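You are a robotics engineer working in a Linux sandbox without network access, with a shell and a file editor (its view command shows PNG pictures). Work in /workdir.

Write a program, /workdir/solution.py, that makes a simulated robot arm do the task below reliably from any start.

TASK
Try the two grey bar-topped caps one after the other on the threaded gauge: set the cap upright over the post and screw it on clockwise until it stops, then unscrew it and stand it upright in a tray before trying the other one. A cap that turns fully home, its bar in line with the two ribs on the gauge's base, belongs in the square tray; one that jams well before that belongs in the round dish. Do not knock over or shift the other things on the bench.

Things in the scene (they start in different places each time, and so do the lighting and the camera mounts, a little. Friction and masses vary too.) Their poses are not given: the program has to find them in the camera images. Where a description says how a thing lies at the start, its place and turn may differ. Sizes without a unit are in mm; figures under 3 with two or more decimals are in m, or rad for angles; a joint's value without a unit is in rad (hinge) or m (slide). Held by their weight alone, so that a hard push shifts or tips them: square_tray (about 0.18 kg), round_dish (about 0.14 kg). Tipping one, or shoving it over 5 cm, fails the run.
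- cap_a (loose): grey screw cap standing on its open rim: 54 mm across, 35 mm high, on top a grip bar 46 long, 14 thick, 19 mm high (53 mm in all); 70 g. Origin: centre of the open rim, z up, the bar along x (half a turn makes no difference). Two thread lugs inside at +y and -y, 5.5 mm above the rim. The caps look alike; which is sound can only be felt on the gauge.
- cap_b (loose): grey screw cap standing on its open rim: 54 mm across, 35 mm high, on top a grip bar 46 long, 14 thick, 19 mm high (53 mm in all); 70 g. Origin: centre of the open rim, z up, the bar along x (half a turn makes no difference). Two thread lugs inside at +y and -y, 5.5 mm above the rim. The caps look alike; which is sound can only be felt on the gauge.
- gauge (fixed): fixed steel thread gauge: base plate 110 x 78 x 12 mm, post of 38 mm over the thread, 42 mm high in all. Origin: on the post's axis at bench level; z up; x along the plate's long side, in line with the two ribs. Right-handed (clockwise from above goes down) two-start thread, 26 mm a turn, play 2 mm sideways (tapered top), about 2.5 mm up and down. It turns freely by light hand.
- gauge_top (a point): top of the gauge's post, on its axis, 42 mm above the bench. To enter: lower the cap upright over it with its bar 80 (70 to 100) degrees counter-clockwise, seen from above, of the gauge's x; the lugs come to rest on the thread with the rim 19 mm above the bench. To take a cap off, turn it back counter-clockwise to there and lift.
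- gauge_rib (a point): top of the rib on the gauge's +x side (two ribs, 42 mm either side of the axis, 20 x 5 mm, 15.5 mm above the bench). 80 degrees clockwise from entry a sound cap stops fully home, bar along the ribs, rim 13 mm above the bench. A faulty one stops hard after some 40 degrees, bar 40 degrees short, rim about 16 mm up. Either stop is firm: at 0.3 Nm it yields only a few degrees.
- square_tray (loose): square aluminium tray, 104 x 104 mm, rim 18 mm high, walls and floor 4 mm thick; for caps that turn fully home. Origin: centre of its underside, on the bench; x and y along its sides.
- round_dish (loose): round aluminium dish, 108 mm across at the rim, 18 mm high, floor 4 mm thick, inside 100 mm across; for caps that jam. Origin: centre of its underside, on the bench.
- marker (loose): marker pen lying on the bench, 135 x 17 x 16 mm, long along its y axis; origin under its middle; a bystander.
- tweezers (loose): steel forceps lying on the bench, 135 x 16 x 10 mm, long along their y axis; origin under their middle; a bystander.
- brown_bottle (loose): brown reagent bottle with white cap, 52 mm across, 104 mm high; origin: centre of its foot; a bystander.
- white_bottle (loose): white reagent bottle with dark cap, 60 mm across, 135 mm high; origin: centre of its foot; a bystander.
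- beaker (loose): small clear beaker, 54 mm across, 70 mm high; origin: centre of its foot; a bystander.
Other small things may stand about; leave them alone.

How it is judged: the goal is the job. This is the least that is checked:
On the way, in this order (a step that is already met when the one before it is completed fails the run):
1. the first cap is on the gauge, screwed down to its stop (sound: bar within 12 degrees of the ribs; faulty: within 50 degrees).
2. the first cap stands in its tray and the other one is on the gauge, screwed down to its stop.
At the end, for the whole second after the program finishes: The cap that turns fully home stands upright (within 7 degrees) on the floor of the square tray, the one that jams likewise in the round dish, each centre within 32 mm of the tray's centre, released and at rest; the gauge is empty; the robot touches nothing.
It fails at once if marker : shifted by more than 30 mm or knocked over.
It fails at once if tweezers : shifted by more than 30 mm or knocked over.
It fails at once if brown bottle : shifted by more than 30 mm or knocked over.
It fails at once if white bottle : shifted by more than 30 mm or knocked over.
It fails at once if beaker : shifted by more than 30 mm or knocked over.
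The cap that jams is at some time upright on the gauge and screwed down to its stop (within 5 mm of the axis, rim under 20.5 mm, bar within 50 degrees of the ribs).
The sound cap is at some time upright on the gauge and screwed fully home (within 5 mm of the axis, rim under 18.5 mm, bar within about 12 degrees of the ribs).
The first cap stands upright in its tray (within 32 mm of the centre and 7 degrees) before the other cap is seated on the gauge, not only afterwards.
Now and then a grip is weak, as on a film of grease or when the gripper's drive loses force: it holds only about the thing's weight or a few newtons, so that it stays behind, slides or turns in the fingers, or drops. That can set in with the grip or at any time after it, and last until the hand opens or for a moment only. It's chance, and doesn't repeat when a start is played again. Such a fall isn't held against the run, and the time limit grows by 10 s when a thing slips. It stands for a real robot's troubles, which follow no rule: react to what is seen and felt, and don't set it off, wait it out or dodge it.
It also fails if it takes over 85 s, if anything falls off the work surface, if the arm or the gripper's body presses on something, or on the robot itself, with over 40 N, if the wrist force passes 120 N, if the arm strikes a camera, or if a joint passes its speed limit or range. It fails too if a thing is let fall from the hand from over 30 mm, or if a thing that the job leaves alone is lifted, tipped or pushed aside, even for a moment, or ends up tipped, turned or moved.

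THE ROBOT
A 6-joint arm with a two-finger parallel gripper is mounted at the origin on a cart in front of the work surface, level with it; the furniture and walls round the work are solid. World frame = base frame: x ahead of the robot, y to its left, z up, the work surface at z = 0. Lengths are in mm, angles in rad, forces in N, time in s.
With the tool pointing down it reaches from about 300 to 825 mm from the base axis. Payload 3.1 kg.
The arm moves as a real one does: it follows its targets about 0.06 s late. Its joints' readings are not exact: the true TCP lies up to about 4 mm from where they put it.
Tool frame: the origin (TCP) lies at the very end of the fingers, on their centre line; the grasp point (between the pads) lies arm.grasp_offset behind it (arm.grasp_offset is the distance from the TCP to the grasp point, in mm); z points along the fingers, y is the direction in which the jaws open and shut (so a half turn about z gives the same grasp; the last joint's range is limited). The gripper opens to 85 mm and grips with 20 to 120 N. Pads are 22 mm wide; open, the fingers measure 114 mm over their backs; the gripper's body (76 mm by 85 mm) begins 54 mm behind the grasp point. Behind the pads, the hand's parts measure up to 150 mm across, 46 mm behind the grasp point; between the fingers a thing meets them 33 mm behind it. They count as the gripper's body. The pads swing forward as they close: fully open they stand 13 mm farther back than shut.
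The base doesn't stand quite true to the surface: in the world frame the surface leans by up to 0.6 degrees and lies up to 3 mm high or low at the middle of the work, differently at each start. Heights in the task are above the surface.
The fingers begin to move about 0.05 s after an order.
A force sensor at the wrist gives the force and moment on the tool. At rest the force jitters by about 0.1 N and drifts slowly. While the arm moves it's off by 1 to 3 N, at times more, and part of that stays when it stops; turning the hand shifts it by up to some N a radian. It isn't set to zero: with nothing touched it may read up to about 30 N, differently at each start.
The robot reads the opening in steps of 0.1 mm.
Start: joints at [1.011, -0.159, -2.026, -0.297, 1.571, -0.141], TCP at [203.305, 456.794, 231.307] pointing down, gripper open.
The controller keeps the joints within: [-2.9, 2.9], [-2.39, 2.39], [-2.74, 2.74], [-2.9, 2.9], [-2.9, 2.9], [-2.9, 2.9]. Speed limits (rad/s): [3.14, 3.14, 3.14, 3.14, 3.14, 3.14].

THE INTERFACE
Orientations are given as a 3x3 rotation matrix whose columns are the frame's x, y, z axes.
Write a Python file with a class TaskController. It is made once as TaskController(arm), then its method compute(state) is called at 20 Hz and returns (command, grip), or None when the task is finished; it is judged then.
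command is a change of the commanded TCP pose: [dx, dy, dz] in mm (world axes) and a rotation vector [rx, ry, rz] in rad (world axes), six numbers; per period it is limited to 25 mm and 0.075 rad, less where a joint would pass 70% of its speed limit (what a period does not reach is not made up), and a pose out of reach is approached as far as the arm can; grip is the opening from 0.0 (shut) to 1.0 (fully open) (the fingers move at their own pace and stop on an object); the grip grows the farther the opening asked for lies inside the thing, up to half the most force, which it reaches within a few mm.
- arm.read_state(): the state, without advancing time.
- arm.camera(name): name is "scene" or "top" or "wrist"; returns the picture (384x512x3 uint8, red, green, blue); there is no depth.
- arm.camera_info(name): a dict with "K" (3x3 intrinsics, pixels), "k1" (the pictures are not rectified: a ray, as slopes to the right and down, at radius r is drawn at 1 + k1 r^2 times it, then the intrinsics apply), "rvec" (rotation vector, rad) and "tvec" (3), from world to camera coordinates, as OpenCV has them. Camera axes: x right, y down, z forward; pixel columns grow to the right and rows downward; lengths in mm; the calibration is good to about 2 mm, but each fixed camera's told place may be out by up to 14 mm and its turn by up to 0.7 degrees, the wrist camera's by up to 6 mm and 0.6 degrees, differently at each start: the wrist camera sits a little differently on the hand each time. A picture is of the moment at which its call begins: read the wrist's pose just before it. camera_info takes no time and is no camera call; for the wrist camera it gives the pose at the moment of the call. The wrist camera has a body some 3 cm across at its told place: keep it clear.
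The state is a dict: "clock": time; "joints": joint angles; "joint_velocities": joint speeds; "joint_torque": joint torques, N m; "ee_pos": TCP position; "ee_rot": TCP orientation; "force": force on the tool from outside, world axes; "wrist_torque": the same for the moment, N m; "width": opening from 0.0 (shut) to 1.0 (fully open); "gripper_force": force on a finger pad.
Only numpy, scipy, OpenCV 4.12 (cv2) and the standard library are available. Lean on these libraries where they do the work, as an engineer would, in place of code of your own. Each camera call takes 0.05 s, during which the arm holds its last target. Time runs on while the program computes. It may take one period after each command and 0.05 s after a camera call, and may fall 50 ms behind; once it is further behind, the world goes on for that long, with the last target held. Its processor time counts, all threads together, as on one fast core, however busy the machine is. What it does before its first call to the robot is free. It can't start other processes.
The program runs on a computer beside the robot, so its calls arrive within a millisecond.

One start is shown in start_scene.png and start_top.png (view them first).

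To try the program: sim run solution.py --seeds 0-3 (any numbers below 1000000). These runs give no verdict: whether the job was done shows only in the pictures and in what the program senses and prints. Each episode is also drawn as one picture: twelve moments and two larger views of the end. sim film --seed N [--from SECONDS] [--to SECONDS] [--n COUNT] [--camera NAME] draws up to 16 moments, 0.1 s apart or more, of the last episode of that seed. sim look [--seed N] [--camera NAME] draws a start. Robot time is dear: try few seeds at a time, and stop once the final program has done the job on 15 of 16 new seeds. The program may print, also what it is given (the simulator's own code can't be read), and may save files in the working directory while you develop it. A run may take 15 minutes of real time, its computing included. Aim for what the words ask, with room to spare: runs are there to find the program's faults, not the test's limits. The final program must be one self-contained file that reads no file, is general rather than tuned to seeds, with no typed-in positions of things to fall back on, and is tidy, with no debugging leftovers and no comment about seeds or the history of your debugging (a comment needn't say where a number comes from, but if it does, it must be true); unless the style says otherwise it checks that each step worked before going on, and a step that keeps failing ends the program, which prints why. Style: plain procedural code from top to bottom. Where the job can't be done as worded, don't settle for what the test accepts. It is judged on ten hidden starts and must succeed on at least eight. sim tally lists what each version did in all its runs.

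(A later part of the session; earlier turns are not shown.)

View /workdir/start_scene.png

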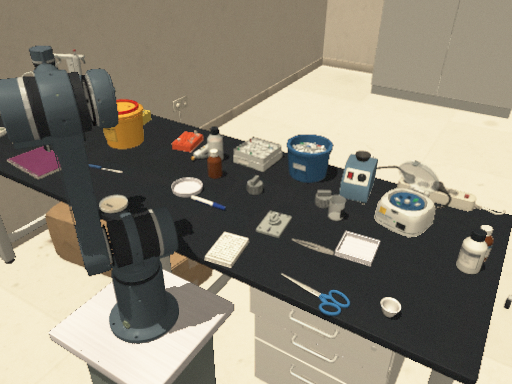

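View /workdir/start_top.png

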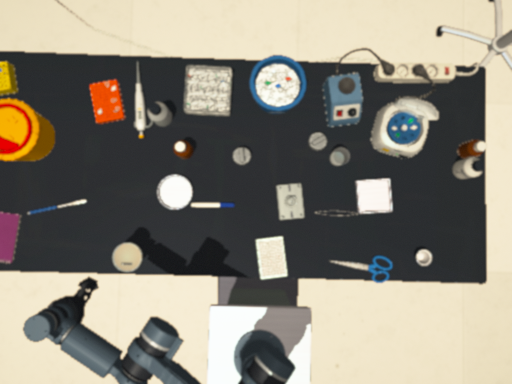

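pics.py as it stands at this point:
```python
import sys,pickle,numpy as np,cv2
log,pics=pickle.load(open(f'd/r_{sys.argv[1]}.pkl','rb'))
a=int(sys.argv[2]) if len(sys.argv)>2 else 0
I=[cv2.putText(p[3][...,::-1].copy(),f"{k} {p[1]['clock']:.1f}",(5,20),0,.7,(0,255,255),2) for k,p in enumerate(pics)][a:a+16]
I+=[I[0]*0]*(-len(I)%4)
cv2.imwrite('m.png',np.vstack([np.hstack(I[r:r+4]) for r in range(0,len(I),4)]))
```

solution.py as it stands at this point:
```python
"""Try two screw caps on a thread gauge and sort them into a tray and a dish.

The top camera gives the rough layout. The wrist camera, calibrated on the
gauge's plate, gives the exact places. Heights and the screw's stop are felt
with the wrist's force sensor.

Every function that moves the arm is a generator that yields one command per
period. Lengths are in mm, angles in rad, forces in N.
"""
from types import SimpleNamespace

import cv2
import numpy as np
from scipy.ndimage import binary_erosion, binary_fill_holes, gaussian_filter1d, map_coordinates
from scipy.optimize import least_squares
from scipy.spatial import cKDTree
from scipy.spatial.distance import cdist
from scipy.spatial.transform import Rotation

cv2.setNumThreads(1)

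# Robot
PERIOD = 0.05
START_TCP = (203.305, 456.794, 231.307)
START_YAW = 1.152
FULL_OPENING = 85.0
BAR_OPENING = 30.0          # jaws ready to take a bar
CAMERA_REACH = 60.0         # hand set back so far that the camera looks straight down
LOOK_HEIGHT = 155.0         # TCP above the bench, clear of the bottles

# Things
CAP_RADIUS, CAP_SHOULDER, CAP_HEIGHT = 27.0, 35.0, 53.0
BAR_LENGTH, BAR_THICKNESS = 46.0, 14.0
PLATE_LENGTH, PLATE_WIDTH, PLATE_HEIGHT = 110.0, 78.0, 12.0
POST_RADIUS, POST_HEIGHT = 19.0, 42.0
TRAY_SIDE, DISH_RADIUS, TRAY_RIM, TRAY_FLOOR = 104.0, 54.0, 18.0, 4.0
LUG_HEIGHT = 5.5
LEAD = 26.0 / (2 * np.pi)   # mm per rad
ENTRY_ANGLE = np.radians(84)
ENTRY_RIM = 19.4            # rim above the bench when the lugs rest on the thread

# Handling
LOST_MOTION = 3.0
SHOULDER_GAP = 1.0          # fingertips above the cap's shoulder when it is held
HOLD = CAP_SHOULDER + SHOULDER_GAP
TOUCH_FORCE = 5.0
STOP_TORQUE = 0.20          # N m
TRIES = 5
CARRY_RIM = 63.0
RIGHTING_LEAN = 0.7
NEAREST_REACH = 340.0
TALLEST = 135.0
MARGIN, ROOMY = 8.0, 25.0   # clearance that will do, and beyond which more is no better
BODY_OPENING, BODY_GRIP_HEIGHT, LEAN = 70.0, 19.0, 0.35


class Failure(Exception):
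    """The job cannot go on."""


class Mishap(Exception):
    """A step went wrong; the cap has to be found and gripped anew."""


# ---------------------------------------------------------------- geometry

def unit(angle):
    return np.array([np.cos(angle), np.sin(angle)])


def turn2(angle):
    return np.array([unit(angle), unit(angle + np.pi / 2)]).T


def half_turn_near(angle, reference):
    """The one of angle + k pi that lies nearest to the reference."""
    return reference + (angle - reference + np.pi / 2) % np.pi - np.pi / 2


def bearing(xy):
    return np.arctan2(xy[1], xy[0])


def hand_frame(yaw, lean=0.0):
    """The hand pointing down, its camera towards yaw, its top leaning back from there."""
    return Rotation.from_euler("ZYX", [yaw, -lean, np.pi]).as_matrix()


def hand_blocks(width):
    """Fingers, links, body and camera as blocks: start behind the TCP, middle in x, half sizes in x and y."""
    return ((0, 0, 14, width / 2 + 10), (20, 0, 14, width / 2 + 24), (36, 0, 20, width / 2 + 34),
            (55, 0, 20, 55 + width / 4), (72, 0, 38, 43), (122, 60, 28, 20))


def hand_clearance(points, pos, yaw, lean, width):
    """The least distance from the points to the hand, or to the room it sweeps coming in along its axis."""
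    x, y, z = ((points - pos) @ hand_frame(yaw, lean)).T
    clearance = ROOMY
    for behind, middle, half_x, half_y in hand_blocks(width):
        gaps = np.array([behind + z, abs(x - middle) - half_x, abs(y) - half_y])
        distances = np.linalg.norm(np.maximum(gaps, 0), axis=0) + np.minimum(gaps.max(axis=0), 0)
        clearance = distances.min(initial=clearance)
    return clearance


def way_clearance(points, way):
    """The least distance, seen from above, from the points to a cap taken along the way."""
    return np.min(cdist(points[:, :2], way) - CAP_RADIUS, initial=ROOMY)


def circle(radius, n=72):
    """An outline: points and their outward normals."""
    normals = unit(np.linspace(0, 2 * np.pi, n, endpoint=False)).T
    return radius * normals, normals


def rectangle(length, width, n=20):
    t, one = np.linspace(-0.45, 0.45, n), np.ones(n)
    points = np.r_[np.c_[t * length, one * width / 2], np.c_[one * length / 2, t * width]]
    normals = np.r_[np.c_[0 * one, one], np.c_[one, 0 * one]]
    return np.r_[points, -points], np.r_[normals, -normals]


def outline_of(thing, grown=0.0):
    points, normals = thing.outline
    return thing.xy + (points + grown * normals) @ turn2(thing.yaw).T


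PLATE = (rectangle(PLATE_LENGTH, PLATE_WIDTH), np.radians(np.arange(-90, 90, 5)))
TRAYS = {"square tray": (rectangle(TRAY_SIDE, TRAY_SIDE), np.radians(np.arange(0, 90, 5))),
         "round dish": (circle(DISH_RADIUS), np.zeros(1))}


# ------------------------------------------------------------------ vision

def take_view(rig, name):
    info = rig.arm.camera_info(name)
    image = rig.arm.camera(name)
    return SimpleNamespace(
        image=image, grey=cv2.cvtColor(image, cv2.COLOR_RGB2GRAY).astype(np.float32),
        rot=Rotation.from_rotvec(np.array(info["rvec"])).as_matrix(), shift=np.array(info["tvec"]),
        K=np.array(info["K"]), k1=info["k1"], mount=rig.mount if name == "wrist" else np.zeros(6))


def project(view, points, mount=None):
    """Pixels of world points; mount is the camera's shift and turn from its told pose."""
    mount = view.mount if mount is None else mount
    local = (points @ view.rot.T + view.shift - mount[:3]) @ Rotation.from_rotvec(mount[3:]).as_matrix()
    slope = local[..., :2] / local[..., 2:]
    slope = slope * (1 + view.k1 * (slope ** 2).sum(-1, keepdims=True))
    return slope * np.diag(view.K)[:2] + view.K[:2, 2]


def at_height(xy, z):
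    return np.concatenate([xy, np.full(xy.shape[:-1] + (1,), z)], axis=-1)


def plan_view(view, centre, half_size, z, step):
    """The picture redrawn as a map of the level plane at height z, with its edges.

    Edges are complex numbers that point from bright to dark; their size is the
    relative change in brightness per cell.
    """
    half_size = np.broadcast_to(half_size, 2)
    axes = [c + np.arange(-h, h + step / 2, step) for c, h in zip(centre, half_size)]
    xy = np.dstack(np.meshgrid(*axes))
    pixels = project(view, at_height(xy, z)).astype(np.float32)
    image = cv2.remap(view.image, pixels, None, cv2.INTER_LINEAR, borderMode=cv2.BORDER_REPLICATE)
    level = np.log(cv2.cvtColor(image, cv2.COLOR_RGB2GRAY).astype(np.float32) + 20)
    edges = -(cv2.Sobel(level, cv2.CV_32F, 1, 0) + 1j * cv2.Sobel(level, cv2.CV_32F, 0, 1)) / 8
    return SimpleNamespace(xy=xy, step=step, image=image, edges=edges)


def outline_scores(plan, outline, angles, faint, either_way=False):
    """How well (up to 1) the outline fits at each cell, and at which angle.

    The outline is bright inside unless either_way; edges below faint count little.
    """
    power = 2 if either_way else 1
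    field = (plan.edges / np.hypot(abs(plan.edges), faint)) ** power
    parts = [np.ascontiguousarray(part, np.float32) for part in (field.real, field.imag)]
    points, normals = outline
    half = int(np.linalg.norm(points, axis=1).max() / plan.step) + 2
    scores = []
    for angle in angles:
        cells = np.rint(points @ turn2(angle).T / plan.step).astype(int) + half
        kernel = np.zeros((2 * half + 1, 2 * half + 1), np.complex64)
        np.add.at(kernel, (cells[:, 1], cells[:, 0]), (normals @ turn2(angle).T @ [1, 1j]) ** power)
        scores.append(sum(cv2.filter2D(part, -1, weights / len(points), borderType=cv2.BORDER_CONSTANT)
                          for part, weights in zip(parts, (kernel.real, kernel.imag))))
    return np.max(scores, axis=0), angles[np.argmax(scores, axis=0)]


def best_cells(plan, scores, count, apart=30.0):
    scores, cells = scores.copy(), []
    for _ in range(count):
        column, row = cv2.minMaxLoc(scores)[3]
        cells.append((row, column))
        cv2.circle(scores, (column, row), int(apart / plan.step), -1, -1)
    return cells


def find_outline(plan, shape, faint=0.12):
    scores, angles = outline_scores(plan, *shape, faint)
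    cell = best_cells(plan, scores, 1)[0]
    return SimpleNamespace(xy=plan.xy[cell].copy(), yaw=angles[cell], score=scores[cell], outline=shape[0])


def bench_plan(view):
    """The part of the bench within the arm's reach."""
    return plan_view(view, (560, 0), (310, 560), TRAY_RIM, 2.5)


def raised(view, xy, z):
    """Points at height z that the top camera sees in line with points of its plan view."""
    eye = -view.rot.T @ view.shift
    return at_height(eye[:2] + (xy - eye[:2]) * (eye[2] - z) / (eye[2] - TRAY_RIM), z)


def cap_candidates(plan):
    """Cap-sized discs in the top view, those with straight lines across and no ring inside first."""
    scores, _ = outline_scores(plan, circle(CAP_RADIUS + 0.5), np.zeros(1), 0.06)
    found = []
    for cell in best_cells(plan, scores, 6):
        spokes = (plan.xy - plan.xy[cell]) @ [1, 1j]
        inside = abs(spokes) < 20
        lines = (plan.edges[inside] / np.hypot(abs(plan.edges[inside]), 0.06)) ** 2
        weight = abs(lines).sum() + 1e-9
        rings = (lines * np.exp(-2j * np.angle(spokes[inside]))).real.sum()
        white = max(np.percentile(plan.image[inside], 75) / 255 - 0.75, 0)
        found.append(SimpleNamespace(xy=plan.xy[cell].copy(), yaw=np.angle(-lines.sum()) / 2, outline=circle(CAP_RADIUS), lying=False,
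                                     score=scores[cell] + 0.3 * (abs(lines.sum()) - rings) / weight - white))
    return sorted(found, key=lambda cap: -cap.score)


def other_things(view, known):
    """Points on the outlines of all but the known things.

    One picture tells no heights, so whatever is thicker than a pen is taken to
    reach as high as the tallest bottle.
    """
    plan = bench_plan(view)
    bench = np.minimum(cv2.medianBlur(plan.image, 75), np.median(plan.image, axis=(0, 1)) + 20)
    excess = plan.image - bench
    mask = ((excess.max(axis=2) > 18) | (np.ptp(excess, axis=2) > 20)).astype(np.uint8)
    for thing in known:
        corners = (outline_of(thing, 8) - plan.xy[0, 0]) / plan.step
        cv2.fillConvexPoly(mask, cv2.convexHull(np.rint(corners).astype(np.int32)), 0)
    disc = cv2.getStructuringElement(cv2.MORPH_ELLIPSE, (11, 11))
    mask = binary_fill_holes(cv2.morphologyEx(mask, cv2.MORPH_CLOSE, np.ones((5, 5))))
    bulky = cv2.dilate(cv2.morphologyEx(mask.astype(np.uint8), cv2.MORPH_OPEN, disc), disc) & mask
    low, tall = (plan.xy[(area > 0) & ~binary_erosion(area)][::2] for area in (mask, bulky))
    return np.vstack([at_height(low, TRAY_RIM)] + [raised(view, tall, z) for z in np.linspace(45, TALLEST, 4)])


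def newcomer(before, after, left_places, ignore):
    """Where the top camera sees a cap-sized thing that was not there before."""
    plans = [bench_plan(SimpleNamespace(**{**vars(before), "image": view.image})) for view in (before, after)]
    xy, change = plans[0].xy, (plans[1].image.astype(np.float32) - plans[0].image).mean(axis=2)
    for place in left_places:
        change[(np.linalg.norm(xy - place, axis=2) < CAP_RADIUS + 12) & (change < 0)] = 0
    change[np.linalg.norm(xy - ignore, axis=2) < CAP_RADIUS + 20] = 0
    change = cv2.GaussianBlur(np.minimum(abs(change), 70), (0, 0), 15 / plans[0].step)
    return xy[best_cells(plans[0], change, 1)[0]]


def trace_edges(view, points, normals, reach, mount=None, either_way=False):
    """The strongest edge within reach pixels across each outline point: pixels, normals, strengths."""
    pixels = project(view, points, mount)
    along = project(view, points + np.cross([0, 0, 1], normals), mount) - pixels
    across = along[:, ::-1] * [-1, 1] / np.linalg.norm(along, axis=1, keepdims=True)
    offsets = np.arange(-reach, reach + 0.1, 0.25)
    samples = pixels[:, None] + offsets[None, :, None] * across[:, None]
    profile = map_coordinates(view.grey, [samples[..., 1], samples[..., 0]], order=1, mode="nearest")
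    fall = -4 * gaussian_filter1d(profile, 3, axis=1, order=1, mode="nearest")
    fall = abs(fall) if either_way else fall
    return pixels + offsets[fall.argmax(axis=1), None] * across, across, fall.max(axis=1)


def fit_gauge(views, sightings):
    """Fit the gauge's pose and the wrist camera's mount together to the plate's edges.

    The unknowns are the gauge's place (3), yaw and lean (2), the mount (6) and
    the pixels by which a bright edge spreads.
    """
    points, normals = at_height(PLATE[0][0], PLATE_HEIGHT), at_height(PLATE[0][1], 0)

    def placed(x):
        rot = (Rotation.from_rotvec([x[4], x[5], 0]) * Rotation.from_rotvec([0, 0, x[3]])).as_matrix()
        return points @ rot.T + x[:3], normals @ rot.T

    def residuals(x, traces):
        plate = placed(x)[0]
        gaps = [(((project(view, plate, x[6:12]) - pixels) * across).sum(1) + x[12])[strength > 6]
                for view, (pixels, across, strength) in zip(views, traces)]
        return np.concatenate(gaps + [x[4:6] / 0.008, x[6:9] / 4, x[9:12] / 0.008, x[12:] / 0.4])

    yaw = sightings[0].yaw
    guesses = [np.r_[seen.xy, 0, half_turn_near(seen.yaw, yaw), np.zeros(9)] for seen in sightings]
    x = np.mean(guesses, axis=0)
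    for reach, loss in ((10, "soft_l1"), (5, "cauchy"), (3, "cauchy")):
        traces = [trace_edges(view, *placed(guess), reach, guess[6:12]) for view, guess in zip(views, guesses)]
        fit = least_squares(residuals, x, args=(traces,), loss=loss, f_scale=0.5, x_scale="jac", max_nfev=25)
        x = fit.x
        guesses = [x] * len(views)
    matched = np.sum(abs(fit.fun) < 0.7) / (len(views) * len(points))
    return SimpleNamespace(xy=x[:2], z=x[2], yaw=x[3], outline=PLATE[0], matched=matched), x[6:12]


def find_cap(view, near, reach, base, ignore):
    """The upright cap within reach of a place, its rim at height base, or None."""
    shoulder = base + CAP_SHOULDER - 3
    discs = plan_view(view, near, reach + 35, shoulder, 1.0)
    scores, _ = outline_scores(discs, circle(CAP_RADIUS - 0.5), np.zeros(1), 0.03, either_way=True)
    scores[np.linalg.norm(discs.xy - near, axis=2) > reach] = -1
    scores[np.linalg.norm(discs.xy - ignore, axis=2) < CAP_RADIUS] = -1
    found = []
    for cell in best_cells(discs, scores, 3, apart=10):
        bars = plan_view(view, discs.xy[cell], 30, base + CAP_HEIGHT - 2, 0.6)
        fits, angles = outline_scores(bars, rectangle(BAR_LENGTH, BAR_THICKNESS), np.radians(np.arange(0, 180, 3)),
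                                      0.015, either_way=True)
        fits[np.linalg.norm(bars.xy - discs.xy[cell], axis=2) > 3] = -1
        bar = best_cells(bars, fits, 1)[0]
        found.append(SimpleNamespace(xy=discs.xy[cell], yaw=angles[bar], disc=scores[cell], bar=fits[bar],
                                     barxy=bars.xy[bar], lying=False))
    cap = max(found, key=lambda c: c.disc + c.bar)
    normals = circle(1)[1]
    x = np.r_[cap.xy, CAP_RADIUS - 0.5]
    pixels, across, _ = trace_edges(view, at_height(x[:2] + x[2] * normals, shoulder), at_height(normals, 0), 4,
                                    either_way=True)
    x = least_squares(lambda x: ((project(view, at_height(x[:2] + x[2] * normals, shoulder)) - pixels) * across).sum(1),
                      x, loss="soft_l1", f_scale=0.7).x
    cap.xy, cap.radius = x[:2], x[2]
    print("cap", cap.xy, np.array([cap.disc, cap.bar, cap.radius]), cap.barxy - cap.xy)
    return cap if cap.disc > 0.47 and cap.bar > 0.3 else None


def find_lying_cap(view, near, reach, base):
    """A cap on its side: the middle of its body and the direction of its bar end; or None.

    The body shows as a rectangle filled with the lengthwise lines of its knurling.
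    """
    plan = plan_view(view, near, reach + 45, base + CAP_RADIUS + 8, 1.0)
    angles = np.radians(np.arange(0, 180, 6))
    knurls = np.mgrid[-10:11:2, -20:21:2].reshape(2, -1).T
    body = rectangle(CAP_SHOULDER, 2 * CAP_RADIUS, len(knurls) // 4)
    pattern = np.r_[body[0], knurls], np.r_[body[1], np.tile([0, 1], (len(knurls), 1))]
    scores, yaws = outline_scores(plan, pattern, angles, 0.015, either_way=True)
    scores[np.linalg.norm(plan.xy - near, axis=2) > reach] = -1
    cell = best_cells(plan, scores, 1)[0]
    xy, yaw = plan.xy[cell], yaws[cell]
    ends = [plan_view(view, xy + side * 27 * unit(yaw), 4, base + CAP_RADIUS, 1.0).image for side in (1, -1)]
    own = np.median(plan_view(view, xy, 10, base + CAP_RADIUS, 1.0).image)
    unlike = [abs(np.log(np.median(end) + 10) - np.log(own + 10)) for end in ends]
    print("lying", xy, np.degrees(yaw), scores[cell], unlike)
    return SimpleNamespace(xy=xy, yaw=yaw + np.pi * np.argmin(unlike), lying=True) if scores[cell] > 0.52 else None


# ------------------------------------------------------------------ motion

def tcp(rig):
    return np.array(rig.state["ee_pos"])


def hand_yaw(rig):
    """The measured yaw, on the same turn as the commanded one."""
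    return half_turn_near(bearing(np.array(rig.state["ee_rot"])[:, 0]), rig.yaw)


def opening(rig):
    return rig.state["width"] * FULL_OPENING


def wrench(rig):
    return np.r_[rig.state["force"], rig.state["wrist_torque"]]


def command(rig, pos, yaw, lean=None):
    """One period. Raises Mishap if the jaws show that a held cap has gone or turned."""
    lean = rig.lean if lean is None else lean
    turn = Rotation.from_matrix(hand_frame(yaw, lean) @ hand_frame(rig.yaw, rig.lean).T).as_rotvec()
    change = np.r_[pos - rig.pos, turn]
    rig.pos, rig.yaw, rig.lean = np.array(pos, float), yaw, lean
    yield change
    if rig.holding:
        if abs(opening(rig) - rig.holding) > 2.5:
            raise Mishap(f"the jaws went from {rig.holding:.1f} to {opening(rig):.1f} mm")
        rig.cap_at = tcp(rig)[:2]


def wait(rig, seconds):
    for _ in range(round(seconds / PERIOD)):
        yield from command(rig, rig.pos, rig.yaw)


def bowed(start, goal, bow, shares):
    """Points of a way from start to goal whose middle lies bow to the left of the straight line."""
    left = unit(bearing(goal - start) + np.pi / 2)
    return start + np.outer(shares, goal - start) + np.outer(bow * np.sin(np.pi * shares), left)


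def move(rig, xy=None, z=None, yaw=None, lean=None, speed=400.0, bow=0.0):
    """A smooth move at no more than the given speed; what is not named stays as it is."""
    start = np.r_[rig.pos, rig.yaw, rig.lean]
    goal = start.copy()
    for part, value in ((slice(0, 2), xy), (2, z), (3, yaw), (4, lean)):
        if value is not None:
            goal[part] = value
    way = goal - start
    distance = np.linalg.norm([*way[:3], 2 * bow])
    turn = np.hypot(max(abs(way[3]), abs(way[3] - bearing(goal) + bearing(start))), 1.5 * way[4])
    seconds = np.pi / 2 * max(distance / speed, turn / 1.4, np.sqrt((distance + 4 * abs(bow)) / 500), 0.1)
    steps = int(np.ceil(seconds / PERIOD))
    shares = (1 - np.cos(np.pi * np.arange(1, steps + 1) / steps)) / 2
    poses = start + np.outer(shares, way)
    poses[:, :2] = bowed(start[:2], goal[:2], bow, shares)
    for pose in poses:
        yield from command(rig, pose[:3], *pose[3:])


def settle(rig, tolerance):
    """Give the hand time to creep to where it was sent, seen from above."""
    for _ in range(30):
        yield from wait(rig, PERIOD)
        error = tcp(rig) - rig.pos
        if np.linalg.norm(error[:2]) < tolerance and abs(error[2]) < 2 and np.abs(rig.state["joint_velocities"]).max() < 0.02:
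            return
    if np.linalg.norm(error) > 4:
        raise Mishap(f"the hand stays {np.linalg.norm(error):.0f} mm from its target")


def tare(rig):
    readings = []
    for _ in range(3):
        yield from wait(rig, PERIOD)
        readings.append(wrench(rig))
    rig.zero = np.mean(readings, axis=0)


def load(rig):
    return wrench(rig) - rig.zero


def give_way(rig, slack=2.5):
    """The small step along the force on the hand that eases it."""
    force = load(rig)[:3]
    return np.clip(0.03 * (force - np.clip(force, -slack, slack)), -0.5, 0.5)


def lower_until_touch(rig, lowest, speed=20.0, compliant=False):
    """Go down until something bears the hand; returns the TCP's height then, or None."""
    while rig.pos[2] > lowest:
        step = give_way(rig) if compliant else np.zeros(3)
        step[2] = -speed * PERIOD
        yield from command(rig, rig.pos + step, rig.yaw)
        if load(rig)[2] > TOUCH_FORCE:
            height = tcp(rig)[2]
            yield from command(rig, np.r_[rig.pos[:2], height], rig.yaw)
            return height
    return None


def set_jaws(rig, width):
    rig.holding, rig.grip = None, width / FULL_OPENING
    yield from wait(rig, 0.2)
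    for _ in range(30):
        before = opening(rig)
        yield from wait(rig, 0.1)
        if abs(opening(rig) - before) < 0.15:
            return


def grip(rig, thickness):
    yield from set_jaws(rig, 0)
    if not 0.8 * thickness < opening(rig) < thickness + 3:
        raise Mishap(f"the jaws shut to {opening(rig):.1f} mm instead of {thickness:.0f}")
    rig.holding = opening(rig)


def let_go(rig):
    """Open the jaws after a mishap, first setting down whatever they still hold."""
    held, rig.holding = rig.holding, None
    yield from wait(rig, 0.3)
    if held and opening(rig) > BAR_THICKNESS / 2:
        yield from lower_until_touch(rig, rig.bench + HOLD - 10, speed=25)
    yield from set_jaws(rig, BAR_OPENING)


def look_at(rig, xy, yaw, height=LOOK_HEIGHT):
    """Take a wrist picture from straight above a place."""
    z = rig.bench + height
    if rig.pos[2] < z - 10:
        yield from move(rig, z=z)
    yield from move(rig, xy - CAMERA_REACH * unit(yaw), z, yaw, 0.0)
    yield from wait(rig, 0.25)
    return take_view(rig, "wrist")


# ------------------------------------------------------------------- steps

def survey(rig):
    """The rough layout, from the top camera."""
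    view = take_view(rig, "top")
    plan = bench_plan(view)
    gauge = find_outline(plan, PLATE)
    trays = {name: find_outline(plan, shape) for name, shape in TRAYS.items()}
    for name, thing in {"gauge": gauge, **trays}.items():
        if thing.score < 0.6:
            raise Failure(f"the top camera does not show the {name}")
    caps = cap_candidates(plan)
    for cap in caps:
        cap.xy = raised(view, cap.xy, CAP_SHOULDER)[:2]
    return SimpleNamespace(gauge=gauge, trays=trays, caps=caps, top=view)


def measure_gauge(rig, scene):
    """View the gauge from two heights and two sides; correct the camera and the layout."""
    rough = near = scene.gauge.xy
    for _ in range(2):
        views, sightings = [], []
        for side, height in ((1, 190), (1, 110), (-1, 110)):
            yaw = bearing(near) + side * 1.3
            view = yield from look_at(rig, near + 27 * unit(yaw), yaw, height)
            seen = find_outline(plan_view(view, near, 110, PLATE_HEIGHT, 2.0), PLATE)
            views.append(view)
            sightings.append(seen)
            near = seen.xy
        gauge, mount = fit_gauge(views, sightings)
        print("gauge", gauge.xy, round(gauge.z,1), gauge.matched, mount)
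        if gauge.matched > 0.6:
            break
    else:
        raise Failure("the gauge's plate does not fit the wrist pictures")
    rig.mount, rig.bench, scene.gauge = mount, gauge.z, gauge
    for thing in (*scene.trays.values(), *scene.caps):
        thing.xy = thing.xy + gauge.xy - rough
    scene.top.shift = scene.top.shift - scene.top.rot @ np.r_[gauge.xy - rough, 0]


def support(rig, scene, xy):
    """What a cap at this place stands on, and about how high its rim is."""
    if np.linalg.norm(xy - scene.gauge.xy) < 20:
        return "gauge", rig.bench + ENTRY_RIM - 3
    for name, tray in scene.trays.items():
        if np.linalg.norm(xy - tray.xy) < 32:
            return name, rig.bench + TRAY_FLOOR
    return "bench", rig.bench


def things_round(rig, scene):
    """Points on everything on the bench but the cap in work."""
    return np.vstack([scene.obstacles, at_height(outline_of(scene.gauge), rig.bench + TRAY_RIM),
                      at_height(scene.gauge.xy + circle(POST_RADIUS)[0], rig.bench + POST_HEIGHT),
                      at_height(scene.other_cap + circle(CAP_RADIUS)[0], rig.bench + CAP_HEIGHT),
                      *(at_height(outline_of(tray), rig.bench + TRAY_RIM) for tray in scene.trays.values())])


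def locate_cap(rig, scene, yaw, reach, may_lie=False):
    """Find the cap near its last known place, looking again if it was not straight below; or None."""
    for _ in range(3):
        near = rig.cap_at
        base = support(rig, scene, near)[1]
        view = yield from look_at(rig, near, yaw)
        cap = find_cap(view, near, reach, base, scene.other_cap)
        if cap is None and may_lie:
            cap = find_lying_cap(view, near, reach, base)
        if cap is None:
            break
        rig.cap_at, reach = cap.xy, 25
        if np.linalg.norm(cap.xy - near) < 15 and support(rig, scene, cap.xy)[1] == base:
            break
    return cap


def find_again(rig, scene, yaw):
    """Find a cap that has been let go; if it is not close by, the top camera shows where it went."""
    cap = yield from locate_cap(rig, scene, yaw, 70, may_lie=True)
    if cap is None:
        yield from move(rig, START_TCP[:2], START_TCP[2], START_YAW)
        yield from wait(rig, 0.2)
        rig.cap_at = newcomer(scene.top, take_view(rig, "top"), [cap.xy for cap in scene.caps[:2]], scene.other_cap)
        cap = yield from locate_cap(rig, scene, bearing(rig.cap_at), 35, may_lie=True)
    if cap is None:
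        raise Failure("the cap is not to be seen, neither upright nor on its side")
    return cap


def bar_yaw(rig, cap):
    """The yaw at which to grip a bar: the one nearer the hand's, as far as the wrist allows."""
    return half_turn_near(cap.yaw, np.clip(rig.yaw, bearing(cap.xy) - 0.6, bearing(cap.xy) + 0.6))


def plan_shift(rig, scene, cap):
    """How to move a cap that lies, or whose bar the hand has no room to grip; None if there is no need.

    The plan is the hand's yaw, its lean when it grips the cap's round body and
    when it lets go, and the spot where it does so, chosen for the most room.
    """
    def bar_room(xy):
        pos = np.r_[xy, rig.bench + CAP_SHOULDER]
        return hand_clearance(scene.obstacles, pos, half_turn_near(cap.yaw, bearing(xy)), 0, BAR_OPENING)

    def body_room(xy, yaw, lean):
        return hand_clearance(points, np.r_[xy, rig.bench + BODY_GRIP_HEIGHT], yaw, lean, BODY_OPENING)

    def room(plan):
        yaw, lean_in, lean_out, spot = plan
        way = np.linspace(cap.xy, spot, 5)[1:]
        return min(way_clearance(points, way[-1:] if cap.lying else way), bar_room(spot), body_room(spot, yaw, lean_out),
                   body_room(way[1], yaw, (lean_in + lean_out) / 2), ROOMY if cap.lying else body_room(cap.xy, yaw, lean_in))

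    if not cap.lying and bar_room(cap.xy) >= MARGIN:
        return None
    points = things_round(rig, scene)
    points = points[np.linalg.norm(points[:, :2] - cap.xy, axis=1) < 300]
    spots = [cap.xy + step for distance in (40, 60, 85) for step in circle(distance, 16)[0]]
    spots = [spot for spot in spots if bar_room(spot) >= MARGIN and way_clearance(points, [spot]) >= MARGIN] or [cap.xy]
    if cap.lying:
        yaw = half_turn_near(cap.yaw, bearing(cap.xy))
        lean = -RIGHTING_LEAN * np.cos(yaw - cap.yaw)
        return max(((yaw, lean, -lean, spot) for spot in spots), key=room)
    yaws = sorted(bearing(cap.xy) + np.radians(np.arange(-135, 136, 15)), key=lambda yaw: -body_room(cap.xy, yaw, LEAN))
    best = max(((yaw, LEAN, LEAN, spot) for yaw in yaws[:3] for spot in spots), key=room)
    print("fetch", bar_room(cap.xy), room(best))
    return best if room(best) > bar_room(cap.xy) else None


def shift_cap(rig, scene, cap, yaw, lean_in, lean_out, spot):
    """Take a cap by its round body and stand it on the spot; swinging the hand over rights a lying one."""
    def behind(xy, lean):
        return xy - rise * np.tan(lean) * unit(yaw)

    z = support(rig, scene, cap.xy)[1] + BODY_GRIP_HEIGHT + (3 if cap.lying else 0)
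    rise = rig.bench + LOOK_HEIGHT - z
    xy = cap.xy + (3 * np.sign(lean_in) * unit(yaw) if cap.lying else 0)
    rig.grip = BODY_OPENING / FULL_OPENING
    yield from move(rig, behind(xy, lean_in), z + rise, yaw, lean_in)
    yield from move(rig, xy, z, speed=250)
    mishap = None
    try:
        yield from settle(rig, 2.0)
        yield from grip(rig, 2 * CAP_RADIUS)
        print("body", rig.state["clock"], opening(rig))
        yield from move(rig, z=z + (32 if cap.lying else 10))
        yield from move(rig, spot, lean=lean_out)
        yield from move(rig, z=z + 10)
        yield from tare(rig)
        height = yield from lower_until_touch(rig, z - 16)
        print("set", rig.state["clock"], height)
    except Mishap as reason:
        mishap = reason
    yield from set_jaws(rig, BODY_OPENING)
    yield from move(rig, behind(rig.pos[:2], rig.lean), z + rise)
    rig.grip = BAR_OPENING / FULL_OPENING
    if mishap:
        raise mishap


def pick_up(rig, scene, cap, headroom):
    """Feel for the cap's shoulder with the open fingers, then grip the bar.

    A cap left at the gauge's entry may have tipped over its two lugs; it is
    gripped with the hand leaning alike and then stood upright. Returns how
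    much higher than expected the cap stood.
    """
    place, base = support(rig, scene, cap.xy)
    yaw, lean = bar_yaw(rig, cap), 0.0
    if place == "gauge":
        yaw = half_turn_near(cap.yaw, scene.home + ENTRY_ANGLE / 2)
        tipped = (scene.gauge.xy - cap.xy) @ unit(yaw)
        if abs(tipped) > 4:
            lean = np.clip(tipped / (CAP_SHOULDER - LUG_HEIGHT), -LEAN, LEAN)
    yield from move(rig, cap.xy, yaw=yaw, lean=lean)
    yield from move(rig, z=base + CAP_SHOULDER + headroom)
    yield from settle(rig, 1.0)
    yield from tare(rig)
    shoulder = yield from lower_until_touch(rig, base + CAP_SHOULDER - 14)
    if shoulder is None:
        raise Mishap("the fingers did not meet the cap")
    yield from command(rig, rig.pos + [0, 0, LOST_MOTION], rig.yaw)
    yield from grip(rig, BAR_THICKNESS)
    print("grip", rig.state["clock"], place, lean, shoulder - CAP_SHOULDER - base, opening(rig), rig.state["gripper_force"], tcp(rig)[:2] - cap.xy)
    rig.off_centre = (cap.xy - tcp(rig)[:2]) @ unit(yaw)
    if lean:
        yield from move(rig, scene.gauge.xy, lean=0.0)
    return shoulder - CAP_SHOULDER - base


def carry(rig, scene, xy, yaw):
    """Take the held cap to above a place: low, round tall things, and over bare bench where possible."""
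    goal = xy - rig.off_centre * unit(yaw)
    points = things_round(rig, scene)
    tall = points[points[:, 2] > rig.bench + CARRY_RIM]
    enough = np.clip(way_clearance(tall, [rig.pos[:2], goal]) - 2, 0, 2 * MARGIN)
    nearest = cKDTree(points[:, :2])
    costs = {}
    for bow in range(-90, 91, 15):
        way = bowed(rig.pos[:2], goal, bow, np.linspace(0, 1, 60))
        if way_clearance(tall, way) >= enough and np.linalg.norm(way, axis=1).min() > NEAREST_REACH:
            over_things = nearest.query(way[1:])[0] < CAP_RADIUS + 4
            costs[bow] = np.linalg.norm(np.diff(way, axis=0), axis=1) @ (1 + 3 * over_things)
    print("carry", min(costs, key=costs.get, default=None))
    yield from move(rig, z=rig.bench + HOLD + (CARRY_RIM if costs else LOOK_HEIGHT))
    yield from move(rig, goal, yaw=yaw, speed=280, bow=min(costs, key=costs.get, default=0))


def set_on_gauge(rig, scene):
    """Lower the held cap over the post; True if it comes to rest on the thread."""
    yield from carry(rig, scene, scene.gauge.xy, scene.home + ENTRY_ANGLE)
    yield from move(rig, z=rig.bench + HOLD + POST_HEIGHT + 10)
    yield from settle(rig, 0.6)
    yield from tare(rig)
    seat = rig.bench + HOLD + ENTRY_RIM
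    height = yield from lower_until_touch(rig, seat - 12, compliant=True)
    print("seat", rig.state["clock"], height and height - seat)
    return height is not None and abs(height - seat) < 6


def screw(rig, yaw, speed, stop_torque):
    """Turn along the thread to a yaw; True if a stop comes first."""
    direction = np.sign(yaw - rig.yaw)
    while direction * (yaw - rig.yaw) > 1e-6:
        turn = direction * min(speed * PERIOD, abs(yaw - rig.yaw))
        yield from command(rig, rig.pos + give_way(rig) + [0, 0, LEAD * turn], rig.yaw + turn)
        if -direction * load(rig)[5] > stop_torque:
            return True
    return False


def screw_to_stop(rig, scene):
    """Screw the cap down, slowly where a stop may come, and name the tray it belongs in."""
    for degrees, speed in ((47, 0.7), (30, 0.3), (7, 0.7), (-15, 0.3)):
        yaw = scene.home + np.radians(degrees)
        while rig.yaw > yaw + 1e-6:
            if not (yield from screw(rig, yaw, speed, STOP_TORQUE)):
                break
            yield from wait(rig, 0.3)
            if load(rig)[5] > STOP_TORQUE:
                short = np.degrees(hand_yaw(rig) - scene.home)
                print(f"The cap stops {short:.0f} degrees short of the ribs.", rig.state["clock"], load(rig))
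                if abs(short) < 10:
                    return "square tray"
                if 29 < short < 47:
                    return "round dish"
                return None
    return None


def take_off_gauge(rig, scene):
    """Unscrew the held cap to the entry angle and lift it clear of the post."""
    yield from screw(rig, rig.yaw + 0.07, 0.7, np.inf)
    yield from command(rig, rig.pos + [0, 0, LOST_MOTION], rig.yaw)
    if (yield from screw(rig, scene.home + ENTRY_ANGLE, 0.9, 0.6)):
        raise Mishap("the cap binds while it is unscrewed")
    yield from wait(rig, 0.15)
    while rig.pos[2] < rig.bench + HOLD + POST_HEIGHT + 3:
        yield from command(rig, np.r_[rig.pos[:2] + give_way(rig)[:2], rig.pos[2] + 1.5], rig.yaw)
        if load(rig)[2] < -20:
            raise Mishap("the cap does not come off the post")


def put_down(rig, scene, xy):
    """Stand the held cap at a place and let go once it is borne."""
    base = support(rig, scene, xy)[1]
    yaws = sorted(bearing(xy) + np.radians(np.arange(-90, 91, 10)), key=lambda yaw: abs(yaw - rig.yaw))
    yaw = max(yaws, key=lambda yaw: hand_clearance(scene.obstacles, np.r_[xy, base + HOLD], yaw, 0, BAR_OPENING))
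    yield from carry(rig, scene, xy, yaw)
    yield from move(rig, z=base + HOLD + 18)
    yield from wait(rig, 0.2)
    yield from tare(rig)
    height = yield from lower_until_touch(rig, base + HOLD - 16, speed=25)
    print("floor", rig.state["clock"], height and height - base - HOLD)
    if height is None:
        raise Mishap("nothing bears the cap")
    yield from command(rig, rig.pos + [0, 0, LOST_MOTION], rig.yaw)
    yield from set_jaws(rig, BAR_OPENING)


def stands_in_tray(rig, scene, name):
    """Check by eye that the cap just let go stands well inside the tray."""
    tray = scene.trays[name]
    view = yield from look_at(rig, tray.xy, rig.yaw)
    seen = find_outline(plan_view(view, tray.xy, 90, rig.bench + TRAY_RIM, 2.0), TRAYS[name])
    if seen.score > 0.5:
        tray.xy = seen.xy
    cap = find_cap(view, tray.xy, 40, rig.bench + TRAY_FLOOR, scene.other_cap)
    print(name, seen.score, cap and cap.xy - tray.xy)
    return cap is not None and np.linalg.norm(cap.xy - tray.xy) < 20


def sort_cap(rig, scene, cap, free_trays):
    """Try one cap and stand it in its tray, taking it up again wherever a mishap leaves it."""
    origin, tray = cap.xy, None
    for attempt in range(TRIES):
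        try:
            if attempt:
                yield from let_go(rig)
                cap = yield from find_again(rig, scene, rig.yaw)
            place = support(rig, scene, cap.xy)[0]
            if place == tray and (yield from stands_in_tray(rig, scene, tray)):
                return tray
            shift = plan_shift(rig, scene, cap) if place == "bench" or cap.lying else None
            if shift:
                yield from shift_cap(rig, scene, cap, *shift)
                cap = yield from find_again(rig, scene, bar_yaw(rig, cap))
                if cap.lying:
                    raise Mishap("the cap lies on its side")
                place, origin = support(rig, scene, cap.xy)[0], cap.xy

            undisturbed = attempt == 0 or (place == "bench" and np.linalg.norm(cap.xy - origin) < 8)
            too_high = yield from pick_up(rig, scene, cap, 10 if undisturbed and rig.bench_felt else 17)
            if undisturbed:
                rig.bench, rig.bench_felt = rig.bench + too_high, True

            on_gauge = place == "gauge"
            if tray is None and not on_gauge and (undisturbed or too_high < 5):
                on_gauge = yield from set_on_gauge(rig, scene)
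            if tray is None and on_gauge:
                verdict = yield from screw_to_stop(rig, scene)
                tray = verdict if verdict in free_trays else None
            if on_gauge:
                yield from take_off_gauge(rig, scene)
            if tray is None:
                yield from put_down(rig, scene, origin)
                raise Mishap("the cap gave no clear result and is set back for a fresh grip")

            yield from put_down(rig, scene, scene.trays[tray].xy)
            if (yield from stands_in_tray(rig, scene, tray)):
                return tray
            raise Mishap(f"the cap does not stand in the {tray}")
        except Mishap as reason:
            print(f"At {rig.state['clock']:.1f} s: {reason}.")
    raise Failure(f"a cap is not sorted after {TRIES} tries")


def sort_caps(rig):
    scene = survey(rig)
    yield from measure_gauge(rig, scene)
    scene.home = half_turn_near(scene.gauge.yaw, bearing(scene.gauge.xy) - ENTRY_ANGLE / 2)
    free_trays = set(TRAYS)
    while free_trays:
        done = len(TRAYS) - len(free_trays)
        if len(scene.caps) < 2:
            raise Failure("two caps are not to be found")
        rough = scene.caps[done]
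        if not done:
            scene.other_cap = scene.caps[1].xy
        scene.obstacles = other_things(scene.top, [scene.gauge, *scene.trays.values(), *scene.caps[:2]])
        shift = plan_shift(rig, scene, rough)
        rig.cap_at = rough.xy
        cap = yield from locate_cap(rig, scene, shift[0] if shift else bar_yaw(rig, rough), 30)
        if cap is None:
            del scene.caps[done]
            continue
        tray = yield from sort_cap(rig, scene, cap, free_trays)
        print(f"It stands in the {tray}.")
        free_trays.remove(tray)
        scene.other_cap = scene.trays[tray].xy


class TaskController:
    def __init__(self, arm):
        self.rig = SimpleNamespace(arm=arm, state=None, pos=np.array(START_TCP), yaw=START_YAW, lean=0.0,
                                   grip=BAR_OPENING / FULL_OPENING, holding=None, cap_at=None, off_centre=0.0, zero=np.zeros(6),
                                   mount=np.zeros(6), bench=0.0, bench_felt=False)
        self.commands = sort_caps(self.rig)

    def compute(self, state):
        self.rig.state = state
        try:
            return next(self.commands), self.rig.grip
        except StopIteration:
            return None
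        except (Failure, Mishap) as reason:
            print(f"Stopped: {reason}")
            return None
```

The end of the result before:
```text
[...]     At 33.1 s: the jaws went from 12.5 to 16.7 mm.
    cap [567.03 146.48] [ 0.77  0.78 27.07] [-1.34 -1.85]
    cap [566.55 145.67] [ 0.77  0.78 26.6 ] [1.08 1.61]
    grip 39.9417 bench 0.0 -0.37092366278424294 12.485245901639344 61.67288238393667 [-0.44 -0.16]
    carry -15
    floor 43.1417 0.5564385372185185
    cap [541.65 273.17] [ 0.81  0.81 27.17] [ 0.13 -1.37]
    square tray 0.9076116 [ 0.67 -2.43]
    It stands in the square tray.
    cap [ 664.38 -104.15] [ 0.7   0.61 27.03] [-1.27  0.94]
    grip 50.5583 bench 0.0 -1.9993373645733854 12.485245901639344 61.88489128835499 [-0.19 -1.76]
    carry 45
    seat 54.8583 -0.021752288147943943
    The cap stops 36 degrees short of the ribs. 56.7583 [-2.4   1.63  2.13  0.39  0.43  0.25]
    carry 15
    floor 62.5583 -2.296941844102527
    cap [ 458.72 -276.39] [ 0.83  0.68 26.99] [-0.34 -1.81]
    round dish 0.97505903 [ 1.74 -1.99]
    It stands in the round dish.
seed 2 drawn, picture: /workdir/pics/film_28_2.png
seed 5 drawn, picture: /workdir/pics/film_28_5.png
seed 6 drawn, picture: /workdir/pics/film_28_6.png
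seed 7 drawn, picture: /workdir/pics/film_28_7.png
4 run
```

```bash
cd /workdir; (sed 's/range(-90, 91, 15):/[0]:/; s/speed=280/speed=300/; s/CARRY_RIM = 63.0/CARRY_RIM = 67.0/' solution.py; cat wrap.py; sed "s/__PLAN__/[('put_down',6,150)]/" inj.py) > dev1.py; sim run dev1.py --seeds 2,5;  (cat solution.py wrap.py; sed "s/__PLAN__/[('lower_until_touch',24,0)]/" inj.py) > dev2.py; sim run dev2.py --seeds 11,13; python3 pics.py 7557 5
```

View /workdir/m.png

```text
seed 2: ran (64.25 s, 3.2 s of it while the program computed)
  peaks (forces smoothed over 0.04 s; joint_speed as a share of its limit): {'wrist_N': 12.8, 'joint_speed': 0.44}
  printed:
    TAG 9083
    gauge [484.17 -31.05] -6.7 1.0333333333333334 [-2.01 -4.26 -0.22 -0.   -0.   -0.  ]
    cap [ 528.92 -194.56] [ 0.75  0.68 27.34] [ 0.43 -0.8 ]
    grip 12.85 bench 0.0 3.449601557288463 12.485245901639344 60.85379113181261 [-0.06  1.37]
    carry 0
    seat 18.45 0.6466764489714834
    The cap stops 36 degrees short of the ribs. 20.35 [-2.63 -0.04  4.75  0.12  0.43  0.29]
    carry 0
    INJECT put_down 23.35 [ 501.61 -114.03  101.98] 231.23763611632228
    At 23.4 s: the jaws went from 12.5 to 16.7 mm.
    cap [ 513.56 -149.88] [ 0.88  0.87 26.43] [0.36 1.41]
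    cap [ 513.43 -149.46] [ 0.83  0.77 26.71] [1.33 0.38]
    grip 29.95 bench 0.0 0.4636882386613337 12.485245901639344 61.58463601874246 [-0.61  0.89]
    carry 0
    At 30.4 s: the jaws went from 12.5 to 2.3 mm.
    cap [ 506.63 -149.96] [ 0.83  0.85 26.55] [0.66 0.38]
    grip 35.9583 bench 0.0 0.4509040169013758 12.485245901639344 61.204562187194824 [-0.85  0.2 ]
    carry 0
    floor 39.3583 -0.7645087299243727
    cap [ 544.24 -337.26] [ 0.79  0.79 26.3 ] [0.53 0.1 ]
    round dish 0.9801117 [0.07 1.3 ]
    It stands in the round dish.
    cap [565.85  73.36] [ 0.88  0.83 26.85] [0.36 0.95]
    grip 46.5083 bench 0.0 1.9416992379659774 12.485245901639344 61.26433792127045 [-0.57 -0.63]
    carry 0
    seat 50.6583 -1.3095341906186704
    The cap stops -2 degrees short of the ribs. 54.0583 [ 0.03 -0.59  2.51 -0.02 -0.24  0.3 ]
    carry 0
    floor 60.5583 1.3899307856410417
    cap [384.5 288. ] [ 0.79  0.76 26.74] [0.87 0.35]
    square tray 0.96196496 [-1.67  1.05]
    It stands in the square tray.
seed 5: ran (68.81 s, 2.86 s of it while the program computed)
  peaks (forces smoothed over 0.04 s; joint_speed as a share of its limit): {'wrist_N': 10.81, 'joint_speed': 0.5}
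  printed:
    TAG 7314
    gauge [456.85  95.78] -5.2 1.0208333333333333 [-2.31  5.33  0.19  0.   -0.    0.  ]
    cap [551.45  15.04] [ 0.7   0.71 26.81] [-1.05  1.28]
    grip 12.3667 bench 0.0 3.1812445164869256 12.485245901639344 61.36719903868652 [-0.78 -0.42]
    carry 0
    seat 18.2167 0.4101080750888002
    The cap stops -4 degrees short of the ribs. 21.7167 [-1.36 -0.33  5.06 -0.12  0.39  0.4 ]
    carry 0
    INJECT put_down 25.3667 [455.66  12.84 103.49] 265.6615376445463
    At 25.5 s: the jaws went from 12.5 to 16.7 mm.
    cap [480.44  -4.83] [ 0.43  0.5  26.79] [-1.73  0.98]
    lying [475.91 -13.05] 36.0 0.69839203 [np.float64(0.22595649269082418), np.float64(1.022900466932413)]
    cap [483.17  -7.47] [ 0.38  0.46 27.17] [-1.06  1.62]
    lying [475.91 -12.05] 36.0 0.6920391 [np.float64(0.2288415724288475), np.float64(1.0116009116784803)]
    body 32.0583 49.8135831381733
    set 36.2583 15.230193144440026
    cap [554.25 -46.07] [ 0.74  0.76 26.44] [-0.81  1.31]
    grip 42.1917 bench 0.0 -0.44302859035664 12.485245901639344 61.5396059055729 [-0.74  0.2 ]
    carry 0
    floor 45.4917 -1.0306020094430366
    cap [ 442.15 -186.32] [ 0.81  0.82 26.82] [ 0.3 -0.4]
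    square tray 0.86457384 [-1.7  4.4]
    It stands in the square tray.
    cap [498.74 205.79] [ 0.74  0.65 27.16] [-0.63  1.38]
    grip 52.75 bench 0.0 2.0964479504310276 12.485245901639344 61.524803667734886 [-0.71 -0.33]
    carry 0
    seat 57.5 -1.362236832166836
    The cap stops 37 degrees short of the ribs. 59.35 [-1.74 -0.25  4.87 -0.1   0.4   0.28]
    carry 0
    floor 65.3 0.7756097163864126
    cap [589.95 300.04] [ 0.78  0.82 26.77] [ 1.8  -0.76]
    round dish 0.9087144 [2.6  1.76]
    It stands in the round dish.
seed 2 drawn, picture: /workdir/pics/film_30_2.png
seed 5 drawn, picture: /workdir/pics/film_30_5.png
2 run
seed 11: ran (57.43 s, 2.38 s of it while the program computed)
  peaks (forces smoothed over 0.04 s; joint_speed as a share of its limit): {'wrist_N': 10.49, 'joint_speed': 0.44}
  printed:
    TAG 1133
    gauge [531.1   47.61] -9.1 1.025 [-1.3  -2.78 -0.27  0.   -0.01 -0.  ]
    cap [631.37 165.62] [ 0.83  0.79 27.01] [-0.33 -1.27]
    grip 12.3167 bench 0.0 4.8675770092772375 12.485245901639344 63.31591245776508 [0.11 0.77]
    carry -15
    INJECT lower_until_touch 17.0667 [530.96  47.08  61.77] 0.09013678714460477
    At 17.2 s: the jaws went from 12.5 to 16.7 mm.
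    cap [536.72  54.03] [ 0.74  0.77 26.37] [1.64 1.26]
    grip 22.95 gauge -0.2838807292248958 0.47081951844646497 12.485245901639344 62.477176550310105 [-0.06  1.21]
    The cap stops -3 degrees short of the ribs. 26.65 [-2.3   0.03  4.91 -0.17  0.52  0.29]
    carry 60
    floor 33.45 -1.159751599383938
    cap [483.83 383.  ] [ 0.79  0.75 26.7 ] [-0.12  0.21]
    square tray 0.8842886 [ 0.72 -1.61]
    It stands in the square tray.
    cap [ 649.6  -103.99] [ 0.85  0.82 26.49] [0.33 0.56]
    grip 41.1667 bench 0.0 0.9061203186009372 12.485245901639344 61.31859052267828 [0.71 0.67]
    carry 45
    seat 45.5167 -1.3525108791702962
    The cap stops 37 degrees short of the ribs. 47.3667 [-0.99  0.16  3.52 -0.03  0.19  0.31]
    carry 15
    floor 53.8667 0.43599450371657866
    cap [ 467.15 -408.  ] [ 0.74  0.76 26.84] [1.85 1.3 ]
    round dish 0.983739 [ 7.55 -1.1 ]
    It stands in the round dish.
seed 13: ran (55.81 s, 2.51 s of it while the program computed)
  peaks (forces smoothed over 0.04 s; joint_speed as a share of its limit): {'wrist_N': 13.61, 'joint_speed': 0.45}
  printed:
    TAG 4131
    gauge [545.68  40.68] -1.5 1.0125 [-3.81 -0.31 -0.05 -0.01 -0.   -0.  ]
    cap [652.71  99.19] [ 0.84  0.79 26.94] [ 0.89 -1.99]
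    grip 12.25 bench 0.0 0.0155292730036527 12.485245901639344 61.69019966328051 [-0.06  0.86]
    carry -60
    INJECT lower_until_touch 18.0 [545.56  39.57  64.47] 0.06875497837811412
    At 18.1 s: the jaws went from 12.5 to 16.7 mm.
    cap [547.87  40.06] [ 0.64  0.73 27.28] [-0.32 -0.49]
    grip 23.8083 gauge 0.0 2.543516069741713 12.485245901639344 60.44583026028704 [-0.48  0.09]
    The cap stops -4 degrees short of the ribs. 27.3083 [-6.02  0.79  4.83  0.18  1.45  0.27]
    carry -30
    floor 33.1083 2.4160520815041906
    cap [451.51 204.56] [ 0.75  0.73 27.04] [ 0.17 -0.28]
    square tray 0.91317993 [ 0.83 -1.12]
    It stands in the square tray.
    cap [ 630.3  -100.45] [ 0.79  0.66 27.36] [-0.73 -1.39]
    grip 40.4917 bench 0.0 -0.3317151076091278 12.485245901639344 61.268313665023015 [0.33 0.1 ]
    carry 30
    seat 44.7917 0.44311198938477503
    The cap stops 35 degrees short of the ribs. 46.7417 [-2.82  0.11  5.53  0.02  0.7   0.32]
    carry 60
    floor 52.2417 1.4785061046602692
    cap [ 416.54 -173.97] [ 0.75  0.75 27.3 ] [-0.06 -0.95]
    round dish 0.78242135 [0.86 0.35]
    It stands in the round dish.
seed 11 drawn, picture: /workdir/pics/film_32_11.png
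seed 13 drawn, picture: /workdir/pics/film_32_13.png
2 run
```

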